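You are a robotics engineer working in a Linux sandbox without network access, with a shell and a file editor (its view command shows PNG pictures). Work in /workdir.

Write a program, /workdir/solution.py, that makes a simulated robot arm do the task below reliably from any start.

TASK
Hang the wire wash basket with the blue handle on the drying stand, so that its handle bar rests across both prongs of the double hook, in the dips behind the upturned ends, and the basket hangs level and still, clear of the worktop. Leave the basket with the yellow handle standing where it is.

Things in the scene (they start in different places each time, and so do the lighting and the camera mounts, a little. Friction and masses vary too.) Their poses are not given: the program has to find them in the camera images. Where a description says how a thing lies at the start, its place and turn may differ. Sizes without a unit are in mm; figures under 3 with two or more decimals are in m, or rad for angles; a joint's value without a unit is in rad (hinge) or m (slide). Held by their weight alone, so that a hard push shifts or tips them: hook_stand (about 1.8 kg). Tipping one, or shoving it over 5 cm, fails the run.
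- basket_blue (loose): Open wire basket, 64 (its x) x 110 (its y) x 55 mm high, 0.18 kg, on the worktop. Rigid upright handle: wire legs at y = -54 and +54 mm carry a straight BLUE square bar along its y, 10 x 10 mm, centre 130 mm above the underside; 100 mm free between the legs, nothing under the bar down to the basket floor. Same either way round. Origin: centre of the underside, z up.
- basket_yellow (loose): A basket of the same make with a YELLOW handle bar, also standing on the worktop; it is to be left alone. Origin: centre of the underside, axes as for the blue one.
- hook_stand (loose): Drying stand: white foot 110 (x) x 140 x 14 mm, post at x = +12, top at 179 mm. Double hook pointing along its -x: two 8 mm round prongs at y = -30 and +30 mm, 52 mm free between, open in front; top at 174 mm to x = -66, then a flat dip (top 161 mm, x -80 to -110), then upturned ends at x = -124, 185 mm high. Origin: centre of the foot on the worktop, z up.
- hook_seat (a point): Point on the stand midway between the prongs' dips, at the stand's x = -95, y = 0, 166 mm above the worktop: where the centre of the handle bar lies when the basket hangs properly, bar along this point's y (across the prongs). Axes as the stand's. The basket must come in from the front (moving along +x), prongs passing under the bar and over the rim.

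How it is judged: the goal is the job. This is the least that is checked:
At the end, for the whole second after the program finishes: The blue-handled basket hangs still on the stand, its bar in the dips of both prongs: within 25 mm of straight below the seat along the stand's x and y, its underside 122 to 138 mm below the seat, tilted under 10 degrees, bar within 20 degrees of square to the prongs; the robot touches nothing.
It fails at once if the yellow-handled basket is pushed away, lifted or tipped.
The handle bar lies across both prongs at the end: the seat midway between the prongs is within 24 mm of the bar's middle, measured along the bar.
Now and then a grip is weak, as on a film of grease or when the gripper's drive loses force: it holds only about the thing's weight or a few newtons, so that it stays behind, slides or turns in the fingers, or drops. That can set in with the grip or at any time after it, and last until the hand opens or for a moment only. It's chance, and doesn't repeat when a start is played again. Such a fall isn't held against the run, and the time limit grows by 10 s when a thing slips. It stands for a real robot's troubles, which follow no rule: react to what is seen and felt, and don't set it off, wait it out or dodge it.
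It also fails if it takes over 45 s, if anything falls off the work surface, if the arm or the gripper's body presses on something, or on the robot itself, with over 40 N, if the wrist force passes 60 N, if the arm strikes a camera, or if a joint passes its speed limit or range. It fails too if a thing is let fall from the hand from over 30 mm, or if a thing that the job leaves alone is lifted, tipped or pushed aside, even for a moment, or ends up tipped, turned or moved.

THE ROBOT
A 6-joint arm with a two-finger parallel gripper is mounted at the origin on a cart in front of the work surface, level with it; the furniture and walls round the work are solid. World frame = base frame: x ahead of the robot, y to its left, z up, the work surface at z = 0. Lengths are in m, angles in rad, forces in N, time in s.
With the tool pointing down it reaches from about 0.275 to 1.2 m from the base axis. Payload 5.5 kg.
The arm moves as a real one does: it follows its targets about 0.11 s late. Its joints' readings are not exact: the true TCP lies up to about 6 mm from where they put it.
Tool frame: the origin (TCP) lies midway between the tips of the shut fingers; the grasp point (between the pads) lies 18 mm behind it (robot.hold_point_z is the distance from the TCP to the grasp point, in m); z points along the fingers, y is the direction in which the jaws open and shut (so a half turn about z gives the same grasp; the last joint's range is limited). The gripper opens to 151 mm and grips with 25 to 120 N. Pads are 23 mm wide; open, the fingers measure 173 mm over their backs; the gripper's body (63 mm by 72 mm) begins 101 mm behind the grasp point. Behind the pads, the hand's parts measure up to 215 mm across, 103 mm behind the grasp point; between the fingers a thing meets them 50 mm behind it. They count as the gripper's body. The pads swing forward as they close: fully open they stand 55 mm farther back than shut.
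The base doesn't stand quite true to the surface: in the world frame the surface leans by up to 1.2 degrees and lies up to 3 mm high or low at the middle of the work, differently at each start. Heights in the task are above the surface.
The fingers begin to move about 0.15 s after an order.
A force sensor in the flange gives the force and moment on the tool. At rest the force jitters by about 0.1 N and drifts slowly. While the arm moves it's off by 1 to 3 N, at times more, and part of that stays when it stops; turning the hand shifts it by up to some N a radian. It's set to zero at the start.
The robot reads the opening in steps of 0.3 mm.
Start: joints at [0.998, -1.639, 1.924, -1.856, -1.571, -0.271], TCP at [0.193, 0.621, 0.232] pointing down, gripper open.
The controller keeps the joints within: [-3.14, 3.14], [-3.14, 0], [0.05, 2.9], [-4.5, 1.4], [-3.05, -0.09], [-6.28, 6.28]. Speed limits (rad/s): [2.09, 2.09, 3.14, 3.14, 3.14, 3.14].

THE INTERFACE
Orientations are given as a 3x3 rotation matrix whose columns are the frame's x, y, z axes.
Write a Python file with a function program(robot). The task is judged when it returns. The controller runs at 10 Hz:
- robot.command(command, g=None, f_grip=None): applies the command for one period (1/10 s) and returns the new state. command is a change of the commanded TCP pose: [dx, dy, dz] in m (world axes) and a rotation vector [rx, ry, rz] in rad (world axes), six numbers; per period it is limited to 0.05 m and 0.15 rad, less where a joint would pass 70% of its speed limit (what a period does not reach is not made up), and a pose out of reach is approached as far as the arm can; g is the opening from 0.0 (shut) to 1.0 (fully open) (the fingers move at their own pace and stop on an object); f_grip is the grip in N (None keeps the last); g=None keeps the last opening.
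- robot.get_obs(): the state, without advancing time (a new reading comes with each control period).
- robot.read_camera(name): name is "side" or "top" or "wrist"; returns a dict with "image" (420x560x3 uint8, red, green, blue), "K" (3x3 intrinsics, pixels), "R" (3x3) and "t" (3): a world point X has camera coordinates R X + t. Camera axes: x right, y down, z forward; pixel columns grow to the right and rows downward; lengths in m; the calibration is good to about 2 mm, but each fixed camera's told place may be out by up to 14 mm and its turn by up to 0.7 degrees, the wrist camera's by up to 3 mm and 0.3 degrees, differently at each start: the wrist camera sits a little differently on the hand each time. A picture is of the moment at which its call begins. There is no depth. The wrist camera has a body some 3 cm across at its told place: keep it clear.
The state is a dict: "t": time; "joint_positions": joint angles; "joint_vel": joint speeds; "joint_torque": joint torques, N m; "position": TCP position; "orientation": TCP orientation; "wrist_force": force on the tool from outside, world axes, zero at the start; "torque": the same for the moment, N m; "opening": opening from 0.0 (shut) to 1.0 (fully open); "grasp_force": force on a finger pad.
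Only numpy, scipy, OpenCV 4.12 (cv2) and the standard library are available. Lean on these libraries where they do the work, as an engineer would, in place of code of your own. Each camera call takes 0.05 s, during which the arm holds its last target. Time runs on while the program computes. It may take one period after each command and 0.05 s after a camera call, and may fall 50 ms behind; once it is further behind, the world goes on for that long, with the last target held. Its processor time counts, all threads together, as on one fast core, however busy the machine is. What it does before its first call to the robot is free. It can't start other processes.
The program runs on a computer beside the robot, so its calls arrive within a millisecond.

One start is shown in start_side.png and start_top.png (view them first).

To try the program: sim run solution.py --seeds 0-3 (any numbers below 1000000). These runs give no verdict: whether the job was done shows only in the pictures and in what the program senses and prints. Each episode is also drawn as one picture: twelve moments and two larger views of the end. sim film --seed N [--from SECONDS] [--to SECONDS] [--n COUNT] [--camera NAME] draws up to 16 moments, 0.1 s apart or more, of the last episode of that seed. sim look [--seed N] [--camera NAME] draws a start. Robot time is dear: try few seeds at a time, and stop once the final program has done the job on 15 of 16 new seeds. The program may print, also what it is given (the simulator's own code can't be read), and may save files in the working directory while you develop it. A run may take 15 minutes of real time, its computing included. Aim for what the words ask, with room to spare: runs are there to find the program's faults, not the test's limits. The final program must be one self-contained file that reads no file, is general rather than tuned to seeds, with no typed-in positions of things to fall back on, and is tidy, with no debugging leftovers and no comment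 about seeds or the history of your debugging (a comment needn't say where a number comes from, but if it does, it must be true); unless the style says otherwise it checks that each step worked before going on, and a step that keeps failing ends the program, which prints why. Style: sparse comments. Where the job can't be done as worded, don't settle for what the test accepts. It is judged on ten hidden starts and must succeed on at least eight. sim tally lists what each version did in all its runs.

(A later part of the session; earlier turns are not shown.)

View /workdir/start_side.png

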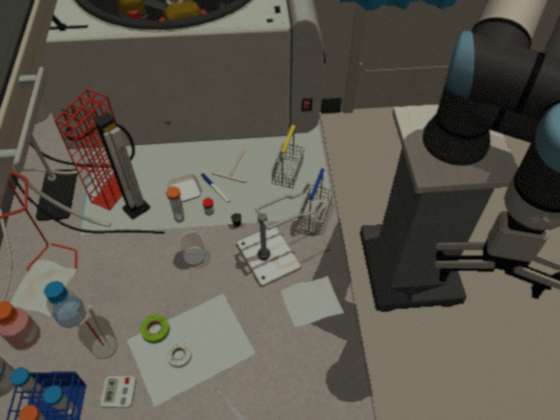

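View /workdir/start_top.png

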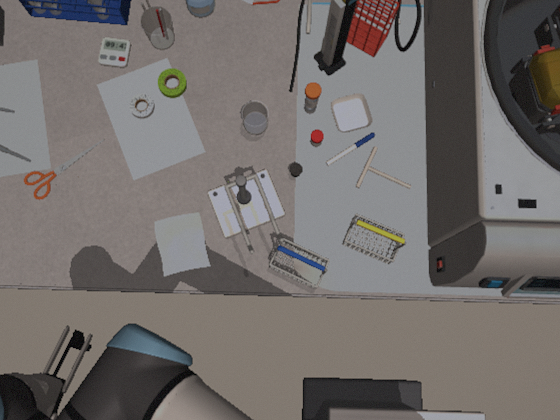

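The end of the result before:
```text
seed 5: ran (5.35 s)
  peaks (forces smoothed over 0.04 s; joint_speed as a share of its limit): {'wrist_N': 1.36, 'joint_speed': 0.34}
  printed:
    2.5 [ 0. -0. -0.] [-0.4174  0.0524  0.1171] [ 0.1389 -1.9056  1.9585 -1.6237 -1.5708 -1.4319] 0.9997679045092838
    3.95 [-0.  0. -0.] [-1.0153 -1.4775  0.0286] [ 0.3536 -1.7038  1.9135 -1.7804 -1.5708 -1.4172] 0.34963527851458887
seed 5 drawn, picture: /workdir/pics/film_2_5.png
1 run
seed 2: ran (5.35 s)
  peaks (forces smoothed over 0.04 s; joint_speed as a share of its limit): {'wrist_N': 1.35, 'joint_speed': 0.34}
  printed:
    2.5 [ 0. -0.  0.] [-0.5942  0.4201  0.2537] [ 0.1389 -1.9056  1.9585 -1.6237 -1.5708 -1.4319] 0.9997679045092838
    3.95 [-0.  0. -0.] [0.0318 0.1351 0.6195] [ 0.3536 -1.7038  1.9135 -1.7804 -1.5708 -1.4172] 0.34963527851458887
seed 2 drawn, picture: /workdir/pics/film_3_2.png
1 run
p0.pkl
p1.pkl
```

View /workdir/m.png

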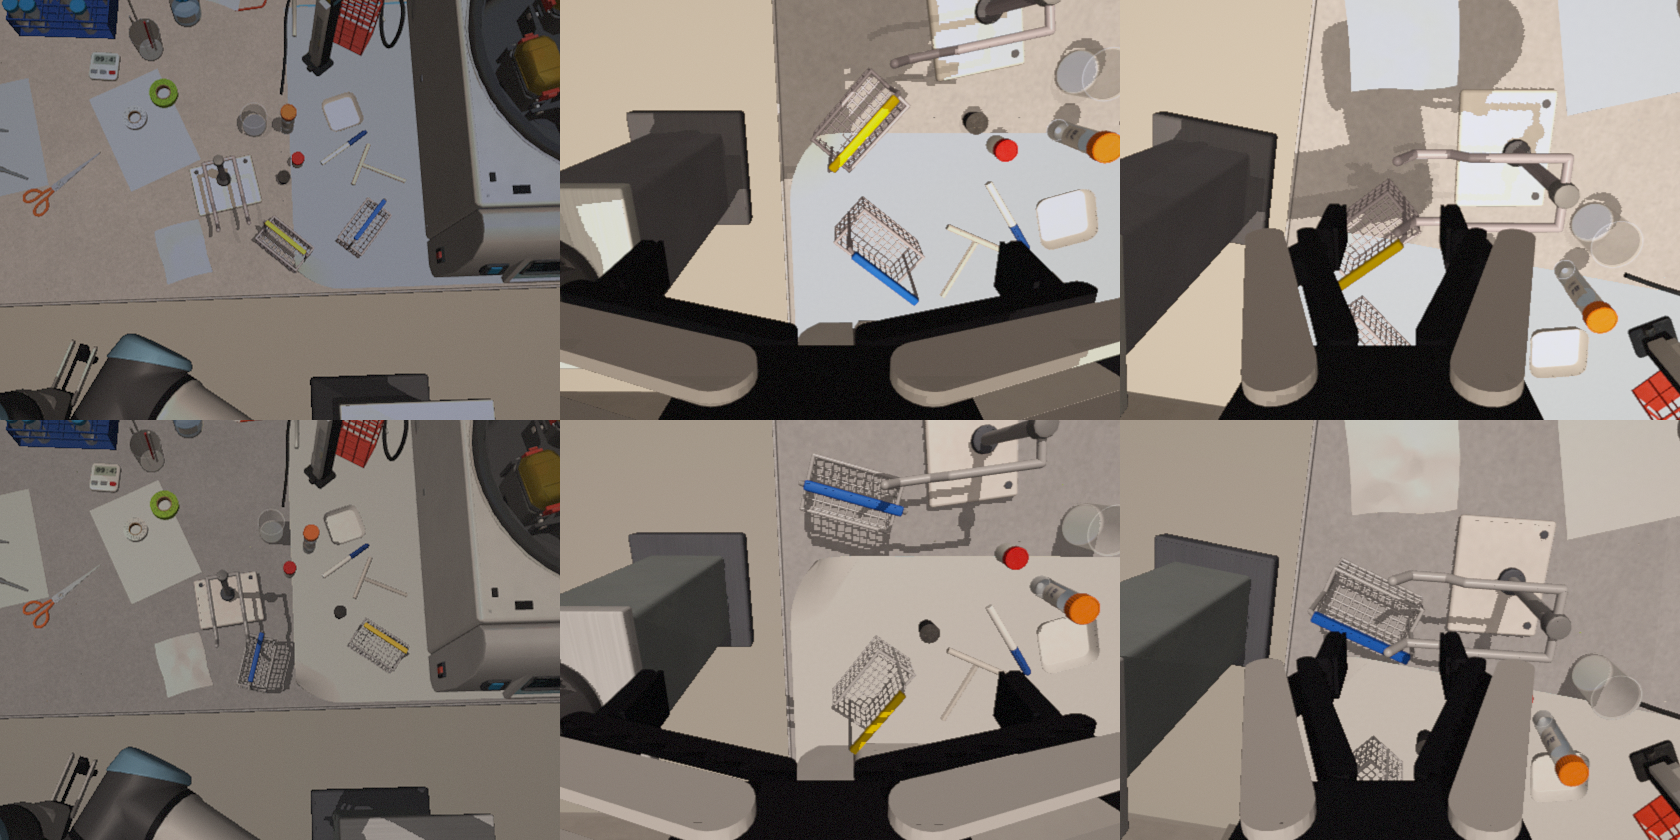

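```bash
cd /workdir; python3 -c "
import cv2,numpy as np,pickle
r=[]
for i in (0,1):
  D=pickle.load(open(f'd/p{i}.pkl','rb'))
  a=cv2.resize(D[3]['image'][60:260,240:480],None,fx=3,fy=3,interpolation=cv2.INTER_CUBIC)
  b=cv2.resize(D[1]['image'][140:290,170:320],None,fx=4,fy=4,interpolation=cv2.INTER_CUBIC)
  c=cv2.resize(D[0]['image'][170:320,210:340],None,fx=4,fy=4,interpolation=cv2.INTER_CUBIC)
  r.append(np.hstack([a,b,c]))
  for c in D: print(c['name'],-c['R'].T@c['t'],c['K'][0,0])
cv2.imwrite('m.png',np.vstack(r)[...,::-1])"
```

View /workdir/m.png

```text
side [0.62704151 1.05179769 1.19380774] 548.8142900620563
top [0.28705652 0.27376038 1.42656917] 667.5128270589627
wrist [0.46529363 0.32791605 0.5525194 ] 411.9399203994554
wrist [0.48771396 0.45722591 0.49251172] 411.9399203994554
side [0.62704151 1.05179769 1.19380774] 548.8142900620563
side [0.62313935 1.06650858 1.1981784 ] 548.8142900620563
top [0.2939861  0.27118671 1.43814123] 667.5128270589627
wrist [0.46529348 0.32791635 0.55252361] 411.9399203994554
wrist [0.48771436 0.45722586 0.49251565] 411.9399203994554
side [0.62313935 1.06650858 1.1981784 ] 548.8142900620563
```

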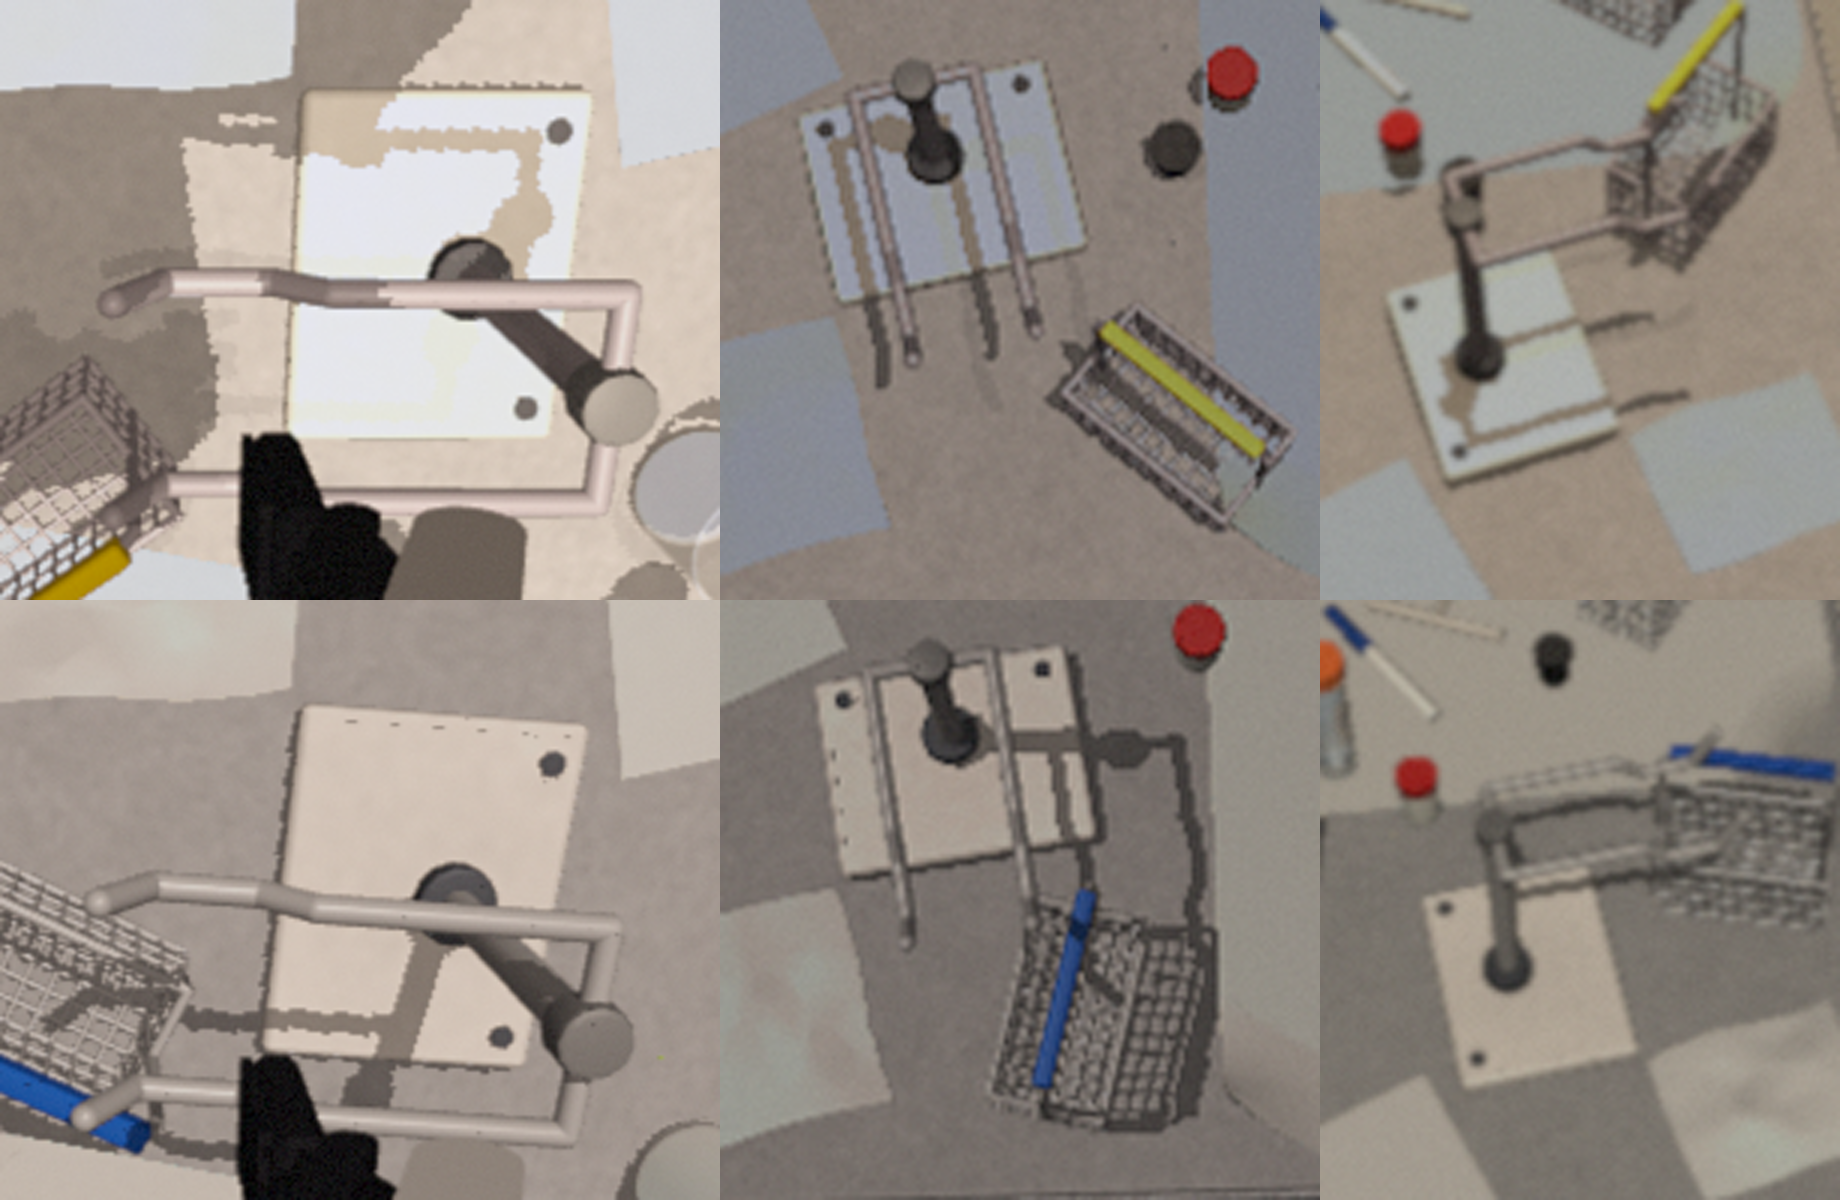

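```bash
cd /workdir; for s in $(seq 10 39); do sim look --seed $s --camera top >/dev/null; done; ls pics | head -50; python3 -c "
import cv2,numpy as np,glob
im=[]
for s in range(10,40):
  f=glob.glob(f'pics/look_{s}*.png')[0]; a=cv2.imread(f); a=cv2.resize(a[110:320,160:440],None,fx=1.3,fy=1.3,interpolation=cv2.INTER_CUBIC); a=cv2.convertScaleAbs(a,alpha=1.4); cv2.putText(a,str(s),(5,20),0,.7,(0,0,255),2); im.append(a)
cv2.imwrite('m.png',np.vstack([np.hstack(im[i:i+5]) for i in range(0,30,5)]))"; sim tally
```

View /workdir/m.png

```text
film_2_5.png
film_3_2.png
look_1.png
look_10.png
look_11.png
look_12.png
look_13.png
look_14.png
look_15.png
look_16.png
look_17.png
look_18.png
look_19.png
look_2.png
look_20.png
look_21.png
look_22.png
look_23.png
look_24.png
look_25.png
look_26.png
look_27.png
look_28.png
look_29.png
look_3.png
look_30.png
look_31.png
look_32.png
look_33.png
look_34.png
look_35.png
look_36.png
look_4.png
look_5.png
look_6.png
look_7.png
look_8.png
look_9.png
version 1, probe.py: 1 runs, on seeds 1; peak wrist force 0 N, highest fall 0 mm, largest shift of a thing to be left alone 0 mm
version 2, probe.py: 2 runs, on seeds 2,5; peak wrist force 1 N, highest fall 0 mm, largest shift of a thing to be left alone 0 mm
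The program as it stands hasn't run.
Traceback (most recent call last):
  File "<string>", line 5, in <module>
    f=glob.glob(f'pics/look_{s}*.png')[0]; a=cv2.imread(f); a=cv2.resize(a[110:320,160:440],None,fx=1.3,fy=1.3,interpolation=cv2.INTER_CUBIC); a=cv2.convertScaleAbs(a,alpha=1.4); cv2.putText(a,str(s),(5,20),0,.7,(0,0,255),2); im.append(a)
      ~~~~~~~~~~~~~~~~~~~~~~~~~~~~~~~~^^^
IndexError: list index out of range
```

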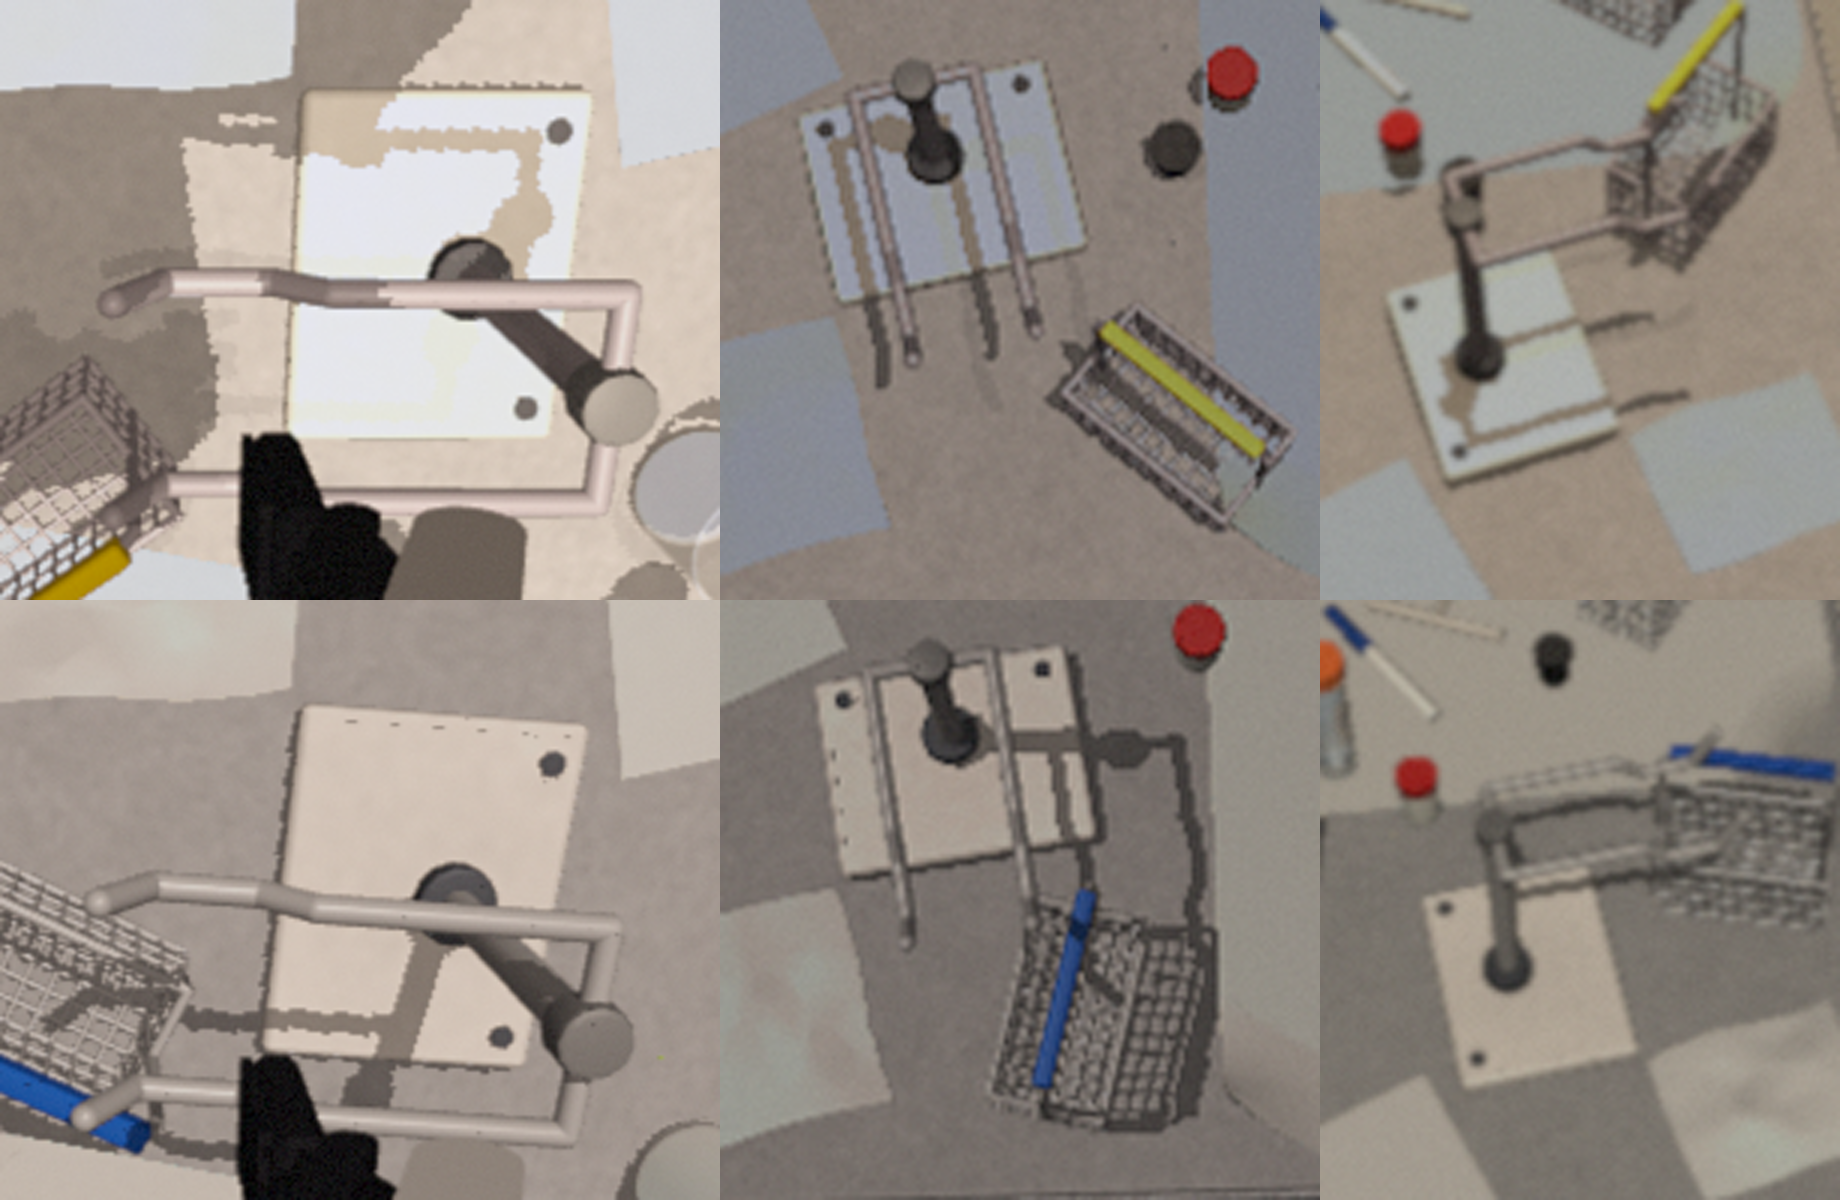

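```bash
cd /workdir; python3 -c "
import cv2,numpy as np,glob
im=[]
for s in range(10,40):
  a=cv2.imread(f'pics/look_{s-3}.png'); a=cv2.resize(a[110:320,160:440],None,fx=1.3,fy=1.3,interpolation=cv2.INTER_CUBIC); a=cv2.convertScaleAbs(a,alpha=1.4); cv2.putText(a,str(s),(5,20),0,.7,(0,0,255),2); im.append(a)
cv2.imwrite('m.png',np.vstack([np.hstack(im[i:i+5]) for i in range(0,30,5)]))"
```

View /workdir/m.png

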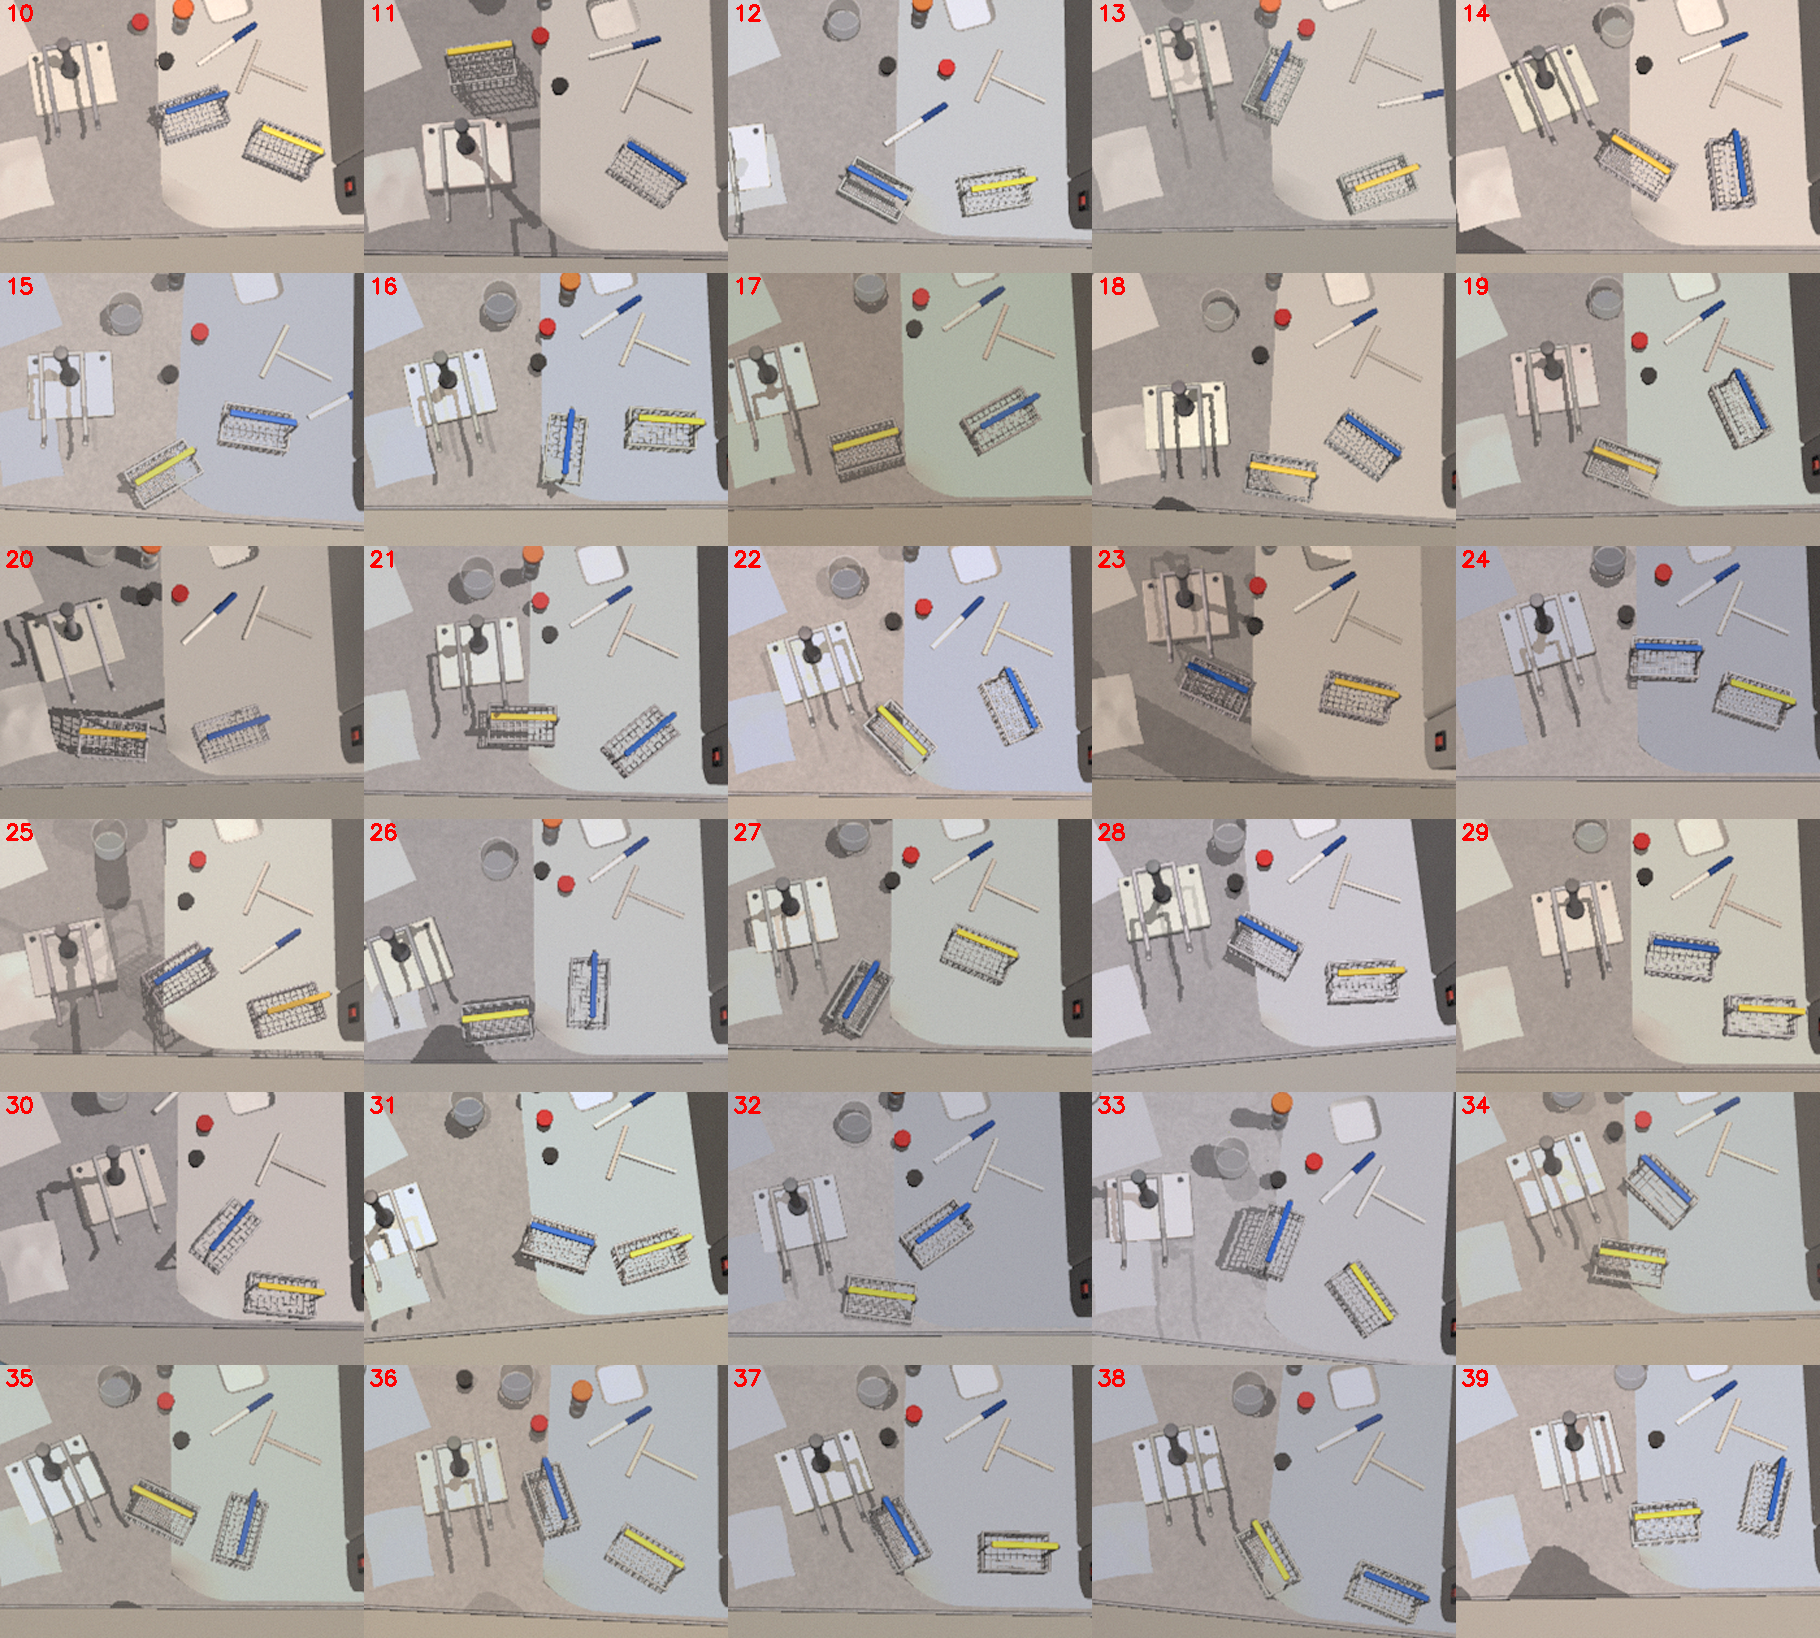

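```bash
cd /workdir; cat > per.py <<'E'
import cv2
import numpy as np
from scipy.ndimage import map_coordinates
from scipy.optimize import least_squares
from scipy.spatial.transform import Rotation

cv2.setNumThreads(1)

BAR_Z, BAR_HALF, BAR_R = 0.130, 0.055, 0.005
FOOT_Z, PRONG_Y, PRONG_R = 0.014, 0.030, 0.004
PRONG = np.array([[0.012, 0.170], [-0.066, 0.170], [-0.080, 0.157], [-0.110, 0.157], [-0.124, 0.181]])
DARK_DISCS = [(0.043, 0.058, 0.004), (0.043, -0.058, 0.004), (0.012, 0.0, 0.015)]
HUES = {"blue": (100, 124), "yellow": (17, 37)}


def pose(xyz=(0, 0, 0), yaw=0.0, pitch=0.0, roll=0.0):
    T = np.eye(4)
    T[:3, :3] = Rotation.from_euler("ZYX", [yaw, pitch, roll]).as_matrix()
    T[:3, 3] = xyz
    return T


def to_pose(v):
    return pose(v[:3], *v[3:])


def to_vector(T):
    return np.r_[T[:3, 3], Rotation.from_matrix(T[:3, :3]).as_euler("ZYX")]


def apply(T, points):
    return points @ T[:3, :3].T + T[:3, 3]


def unit(v):
    return v / np.linalg.norm(v, axis=-1, keepdims=True)


def line(a, b, step):
    a, b = np.array(a, float), np.array(b, float)
    return np.linspace(a, b, int(np.linalg.norm(b - a) / step) + 2)


class View:
    def __init__(self, shot):
        self.image, self.K, self.R, self.t = (shot[k] for k in ("image", "K", "R", "t"))
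        self.eye = -self.R.T @ self.t
        self.hsv = cv2.cvtColor(self.image, cv2.COLOR_RGB2HSV)

    def project(self, points):
        p = (points @ self.R.T + self.t) @ self.K.T
        return p[..., :2] / p[..., 2:]

    def on_level(self, pixels, z):
        rays = np.c_[pixels, np.ones(len(pixels))] @ np.linalg.inv(self.K).T @ self.R
        return self.eye + rays * ((z - self.eye[2]) / rays[:, 2:])

    def log_gray(self):
        return np.log(cv2.cvtColor(self.image, cv2.COLOR_RGB2GRAY).astype(np.float32) + 12)

    def colour(self, name):
        lo, hi = HUES[name]
        return cv2.inRange(self.hsv, (lo, 125, 35), (hi, 255, 255))


def stand_edges(eye, step):
    """Outline of the stand seen from eye (stand frame): points, outward normals, dark-inside flags."""
    points, normals, dark = [], [], []

    def add(p, n, is_dark=False):
        points.append(p), normals.append(np.broadcast_to(n, p.shape)), dark.append(np.full(len(p), is_dark))

    for s in (-1, 1):
        add(line([s * 0.055, -0.065, FOOT_Z], [s * 0.055, 0.065, FOOT_Z], 1.5 * step), [s, 0, 0])
        add(line([-0.05, s * 0.07, FOOT_Z], [0.05, s * 0.07, FOOT_Z], 1.5 * step), [0, s, 0])
    angles = np.arange(8) * np.pi / 4
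    ring = np.c_[np.cos(angles), np.sin(angles), np.zeros(8)]
    for x, y, r in DARK_DISCS:
        add([x, y, FOOT_Z] + r * ring, ring, True)
    rods = [([0.012, s * 0.014, 0.170], [0.012, s * PRONG_Y, 0.170]) for s in (-1, 1)]
    for y in (-PRONG_Y, PRONG_Y):
        rods += [([a[0], y, a[1]], [b[0], y, b[1]]) for a, b in zip(PRONG, PRONG[1:])]
        tip = np.array([PRONG[-1, 0], y, PRONG[-1, 1]])
        sight = unit(tip - eye)
        out = unit(np.cross(sight, np.cross([-1, 0, 1.0], sight)))
        add(np.tile(tip + PRONG_R * out, (3, 1)), out)
    for a, b in rods:
        p = line(a, b, step)
        p = (p[1:] + p[:-1]) / 2
        n = unit(np.cross(np.subtract(b, a), p - eye))
        add(p + PRONG_R * n, n), add(p - PRONG_R * n, -n)
    add([0.012, 0, 0.179] + CAP_R * ring, ring)
    return np.vstack(points), np.vstack(normals), np.hstack(dark)
CAP_R=0.009

def search_stand(view):
    """Best matches of the stand's outline in an overhead picture, over all places and turns."""
    cell, size, pad = 0.002, 360, 70
    centre = view.on_level(np.array([view.K[:2, 2]]), 0.0)[0]
    corner = centre[:2] - cell * size / 2
    grid = corner + cell * np.moveaxis(np.mgrid[:size, :size], 0, -1)
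    gray = view.log_gray()
    layers = {}
    for high, z in ((False, FOOT_Z), (True, 0.168)):
        px = view.project(np.dstack([grid, np.full((size, size), z)])).astype(np.float32)
        flat = cv2.GaussianBlur(cv2.remap(gray, px, None, cv2.INTER_LINEAR, borderMode=cv2.BORDER_REPLICATE), (0, 0), 0.7)
        gx, gy = np.gradient(flat)
        norm = np.hypot(gx, gy) + 0.02
        for k in range(16):
            along = (gx * np.cos(k * np.pi / 8) + gy * np.sin(k * np.pi / 8)) / norm
            for is_dark in (False, True):
                hit = 2 * np.maximum(along, 0) ** 3 if is_dark else np.abs(along) ** 3
                layers[high, is_dark, k] = cv2.GaussianBlur(hit.astype(np.float32), (0, 0), 0.8)
    points, normals, dark = stand_edges(np.array([0, 0, 10.0]), 0.012)
    span = size - 2 * pad
    found = []
    for yaw in np.radians(np.arange(0, 360, 4)):
        turn = pose(yaw=yaw)
        cells = np.rint(apply(turn, points)[:, :2] / cell).astype(int) + pad
        n = apply(turn, normals)
        bins = np.rint(np.arctan2(n[:, 1], n[:, 0]) * 8 / np.pi).astype(int) % 16
        score = np.zeros((span, span), np.float32)
        for (i, j), high, is_dark, k in zip(cells, points[:, 2] > 0.1, dark, bins):
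            score += layers[high, is_dark, k][i:i + span, j:j + span]
        i, j = np.unravel_index(score.argmax(), score.shape)
        found.append((score[i, j] / len(points), *grid[i + pad, j + pad], yaw))
    return sorted(found,reverse=True)
E
cat > t1.py <<'E'
from per import *
import pickle,time
r=[]
for i in (0,1):
  D=pickle.load(open(f'd/p{i}.pkl','rb')); V=[View(c) for c in D]
  print(V[1].K,V[1].R)
  t=time.time(); f=search_stand(V[1]); print(time.time()-t); print(np.round(f[:8],3))
  T=pose([f[0][1],f[0][2],0],f[0][3])
  row=[]
  for v,(a,b,c,d,s) in ((V[3],(60,260,240,480,3)),(V[1],(140,290,170,320,4))):
    p,n,dk=stand_edges(apply(np.linalg.inv(T),v.eye),.005)
    im=cv2.resize(v.image[a:b,c:d],None,fx=s,fy=s,interpolation=cv2.INTER_CUBIC)
    for q in v.project(apply(T,p)): cv2.circle(im,tuple(np.int32((q+.5-[c,a])*s)),2,(255,0,0),-1)
    row.append(im)
  r.append(np.hstack(row))
cv2.imwrite('m.png',np.vstack(r)[...,::-1])
E
sed -i 's/0.002, 360, 70/0.002, 400, 70/' per.py; python3 t1.py
```

View /workdir/m.png

```text
[[667.51282706   0.         268.16151179]
 [  0.         667.51282706 203.91924929]
 [  0.           0.           1.        ]] [[-0.04339316 -0.99885014 -0.02038217]
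 [-0.97929256  0.04656389 -0.19702254]
 [ 0.19774506  0.01141068 -0.98018707]]
0.9457848072052002
[[0.364 0.621 0.382 0.209]
 [0.336 0.619 0.386 0.14 ]
 [0.289 0.619 0.384 0.07 ]
 [0.274 0.819 0.214 3.072]
 [0.271 0.615 0.382 0.279]
 [0.259 0.621 0.384 0.   ]
 [0.248 0.641 0.374 2.374]
 [0.247 0.805 0.21  3.142]]
[[667.51282706   0.         268.16151179]
 [  0.         667.51282706 203.91924929]
 [  0.           0.           1.        ]] [[-0.03016057 -0.99924894 -0.02432889]
 [-0.9809436   0.03426439 -0.1912475 ]
 [ 0.19193748  0.01809714 -0.98124029]]
0.9596595764160156
[[0.444 0.631 0.382 0.14 ]
 [0.35  0.627 0.382 0.209]
 [0.343 0.627 0.382 0.07 ]
 [0.315 0.479 0.282 3.142]
 [0.291 0.481 0.282 3.211]
 [0.282 0.633 0.28  6.213]
 [0.271 0.637 0.28  0.   ]
 [0.267 0.487 0.278 3.281]]
```

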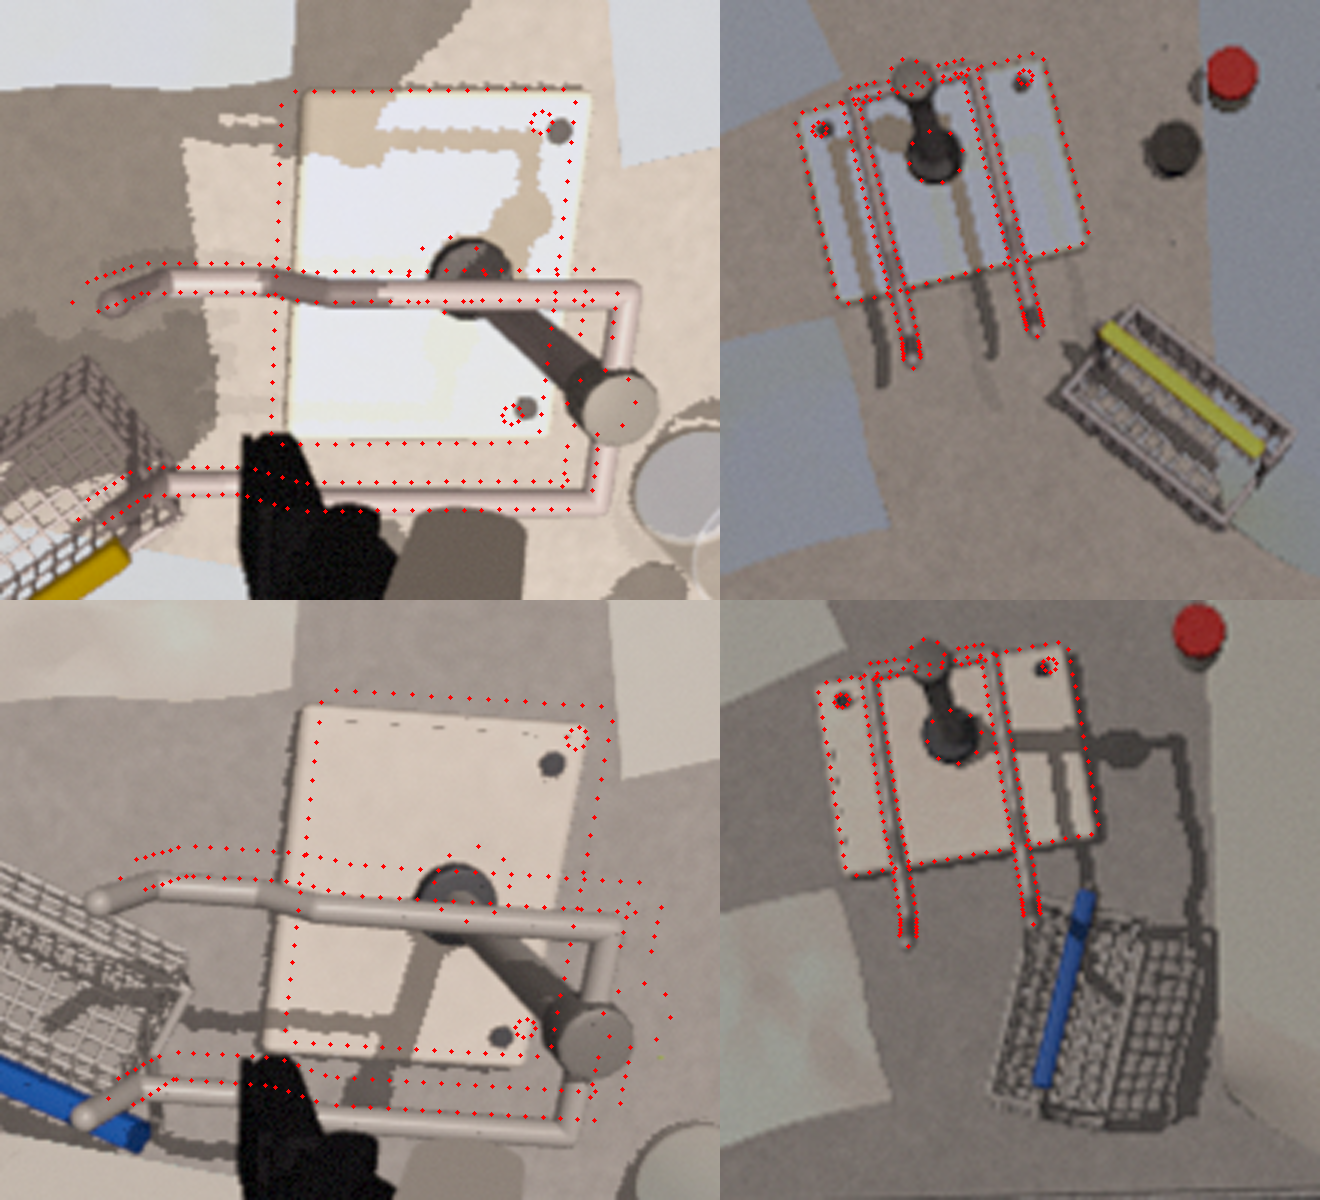

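```bash
cd /workdir; python3 - <<'E'
s=open('per.py').read()
s=s[:s.index('CAP_R=0.009')].replace('CAP_R','0.011')
s=s.replace("(0.043, 0.058, 0.004), (0.043, -0.058, 0.004), (0.012, 0.0, 0.015)","(0.042, 0.056, 0.0045), (0.042, -0.056, 0.0045), (0.012, 0.0, 0.016)")
s+='''
def search_stand(view, centre, reach, yaws):
    """Match the stand's outline over a window of places and turns; returns pose and score."""
    cell, pad = 0.002, 72
    size = 2 * (int(reach / cell) + pad)
    grid = centre[:2] + cell * (np.moveaxis(np.mgrid[:size, :size], 0, -1) - size / 2)
    gray = view.log_gray()
    slopes = []
    for z in (0.168, FOOT_Z):
        px = view.project(np.dstack([grid, np.full((size, size), z)])).astype(np.float32)
        flat = cv2.remap(gray, px, None, cv2.INTER_LINEAR, borderMode=cv2.BORDER_REPLICATE)
        gx, gy = np.gradient(cv2.GaussianBlur(flat, (0, 0), 0.7))
        norm = np.hypot(gx, gy) + 0.02
        slopes.append((gx / norm, gy / norm))
    layers = np.zeros((3, 16, size, size), np.float32)
    for k in range(16):
        c, s = np.float32(np.cos(k * np.pi / 8)), np.float32(np.sin(k * np.pi / 8))
        high, low = (gx * c + gy * s for gx, gy in slopes)
        for layer, hit in zip(layers, (np.abs(high), np.abs(low), 1.3 * np.maximum(low, 0))):
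            layer[k] = cv2.GaussianBlur(hit * hit * hit, (0, 0), 0.8)
    # The post's dark collar on the white foot narrows down the places to try.
    collar = np.minimum(cv2.blur(flat, (35, 35)) - cv2.blur(flat, (11, 11)), 0.4)[pad:-pad, pad:-pad]
    places = np.argsort(collar, axis=None)[-2500:]
    i, j = np.unravel_index(places, collar.shape)
    index = (i + pad) * size + j + pad
    points, normals, dark = stand_edges(np.array([0, 0, 10.0]), 0.012)
    kind = (points[:, 2] < 0.1).astype(int) + dark
    post = np.array([0.012, 0, 0])
    best = (None, -np.inf)
    for yaw in yaws:
        turn = pose(yaw=yaw)
        cells = np.rint(apply(turn, points - post) / cell).astype(int)
        n = apply(turn, normals)
        bins = np.rint(np.arctan2(n[:, 1], n[:, 0]) * 8 / np.pi).astype(int) % 16
        offsets = np.ravel_multi_index((kind, bins, 0, 0), layers.shape) + cells[:, 0] * size + cells[:, 1]
        score = layers.ravel()[offsets[:, None] + index].mean(0) + 0.3 * collar[i, j]
        k = score.argmax()
        if score[k] > best[1]:
            best = pose([*grid[i[k] + pad, j[k] + pad], 0], yaw) @ pose(-post), score[k]
    return best


def fit_stand(views, T):
    """Pull the stand's outline onto the pictures' edges; returns pose and share of edges matched."""
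    grays = [cv2.GaussianBlur(v.log_gray(), (0, 0), 0.7) for v in views]
    x = to_vector(T)
    for reach in (5, 4, 3, 2, 1.5):
        T, matches = to_pose(x), []
        steps = np.arange(-reach, reach + 0.01, 0.25)
        for view, gray in zip(views, grays):
            points, normals, dark = stand_edges(apply(np.linalg.inv(T), view.eye), 0.004)
            px = view.project(apply(T, points))
            n = unit(view.project(apply(T, points + 1e-3 * normals)) - px)
            scan = px[:, None] + steps[:, None] * n[:, None]
            ahead, behind = (map_coordinates(gray, (scan + d * n[:, None]).T[::-1], order=1, mode="nearest").T
                             for d in (0.5, -0.5))
            slope = np.where(dark[:, None], ahead - behind, np.abs(ahead - behind))
            k = (np.sqrt(np.maximum(slope, 0)) * np.exp(-0.5 * (steps / reach) ** 2)).argmax(1)
            rows = np.arange(len(k))
            ok = (slope[rows, k] > 0.02) & (k > 0) & (k < len(steps) - 1)
            matches.append((view, points[ok], n[ok], scan[rows, k][ok]))

        def residuals(x):
            T = to_pose(x)
            gaps = [((v.project(apply(T, p)) - q) * n).sum(1) for v, p, n, q in matches]
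            return np.hstack(gaps + [x[2] / 0.01, x[4:] / 0.02])

        fit = least_squares(residuals, x, loss="cauchy", f_scale=reach / 3, x_scale=[0.01] * 3 + [0.1] * 3, max_nfev=8)
        x = fit.x
    return to_pose(x), np.sum(np.abs(fit.fun) < 1) / (len(points) * len(views))
'''
open('per.py','w').write(s)
E
cat > t1.py <<'E'
from per import *
import pickle,time
np.set_printoptions(precision=4,suppress=True)
r=[]
for i in (0,1):
  D=pickle.load(open(f'd/p{i}.pkl','rb')); V=[View(c) for c in D]
  v=V[1];t=time.time(); T,s=search_stand(v,v.on_level(np.array([v.K[:2,2]]),0)[0],.28,np.radians(np.arange(0,360,3))); print(time.time()-t,s,to_vector(T))
  t=time.time(); T,s=search_stand(V[3],T[:3,3],.04,to_vector(T)[3]+np.radians(np.arange(-6,6.1,1.5))); print(time.time()-t,s,to_vector(T))
  T,s=fit_stand([V[3]],T); print(time.time()-t,s,to_vector(T),apply(T,np.array([-.095,0,.166])))
  T,s=fit_stand([V[2],V[3]],T); print(time.time()-t,s,to_vector(T),apply(T,np.array([-.095,0,.166])))
  row=[]
  for v,(a,b,c,d,s) in ((V[3],(80,250,260,470,4)),(V[2],(0,170,300,510,4))):
    p,n,dk=stand_edges(apply(np.linalg.inv(T),v.eye),.005)
    im=cv2.resize(v.image[a:b,c:d],None,fx=s,fy=s,interpolation=cv2.INTER_CUBIC)
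    for q in v.project(apply(T,p)): cv2.circle(im,tuple(np.int32((q+.5-[c,a])*s)),2,(255,0,0),-1)
    row.append(im)
  r.append(np.hstack(row))
cv2.imwrite('m.png',np.vstack(r)[...,::-1])
E
python3 t1.py
```

View /workdir/m.png

```text
0.6790363788604736 0.5678426 [0.6211 0.3819 0.     0.2094 0.     0.    ]
0.049668073654174805 0.53113645 [0.6294 0.3834 0.     0.2094 0.     0.    ]
0.17424321174621582 0.93 [ 0.6286  0.3841 -0.0046  0.1963 -0.0007  0.0217] [0.536  0.362  0.1613]
0.30866527557373047 0.7183333333333334 [ 0.6284  0.3844 -0.0021  0.198  -0.0081  0.0214] [0.5346 0.362  0.1631]
0.46402406692504883 0.6150296 [0.6314 0.3818 0.     0.1571 0.     0.    ]
0.044118404388427734 0.5265062 [0.6255 0.3743 0.     0.1309 0.     0.    ]
0.1305842399597168 0.9366666666666666 [ 0.625   0.3743 -0.0031  0.1323 -0.0065  0.0174] [0.5302 0.3588 0.1623]
0.2496480941772461 0.7516666666666667 [ 0.6246  0.3744 -0.003   0.1321 -0.0051  0.0181] [0.53   0.3588 0.1624]
```

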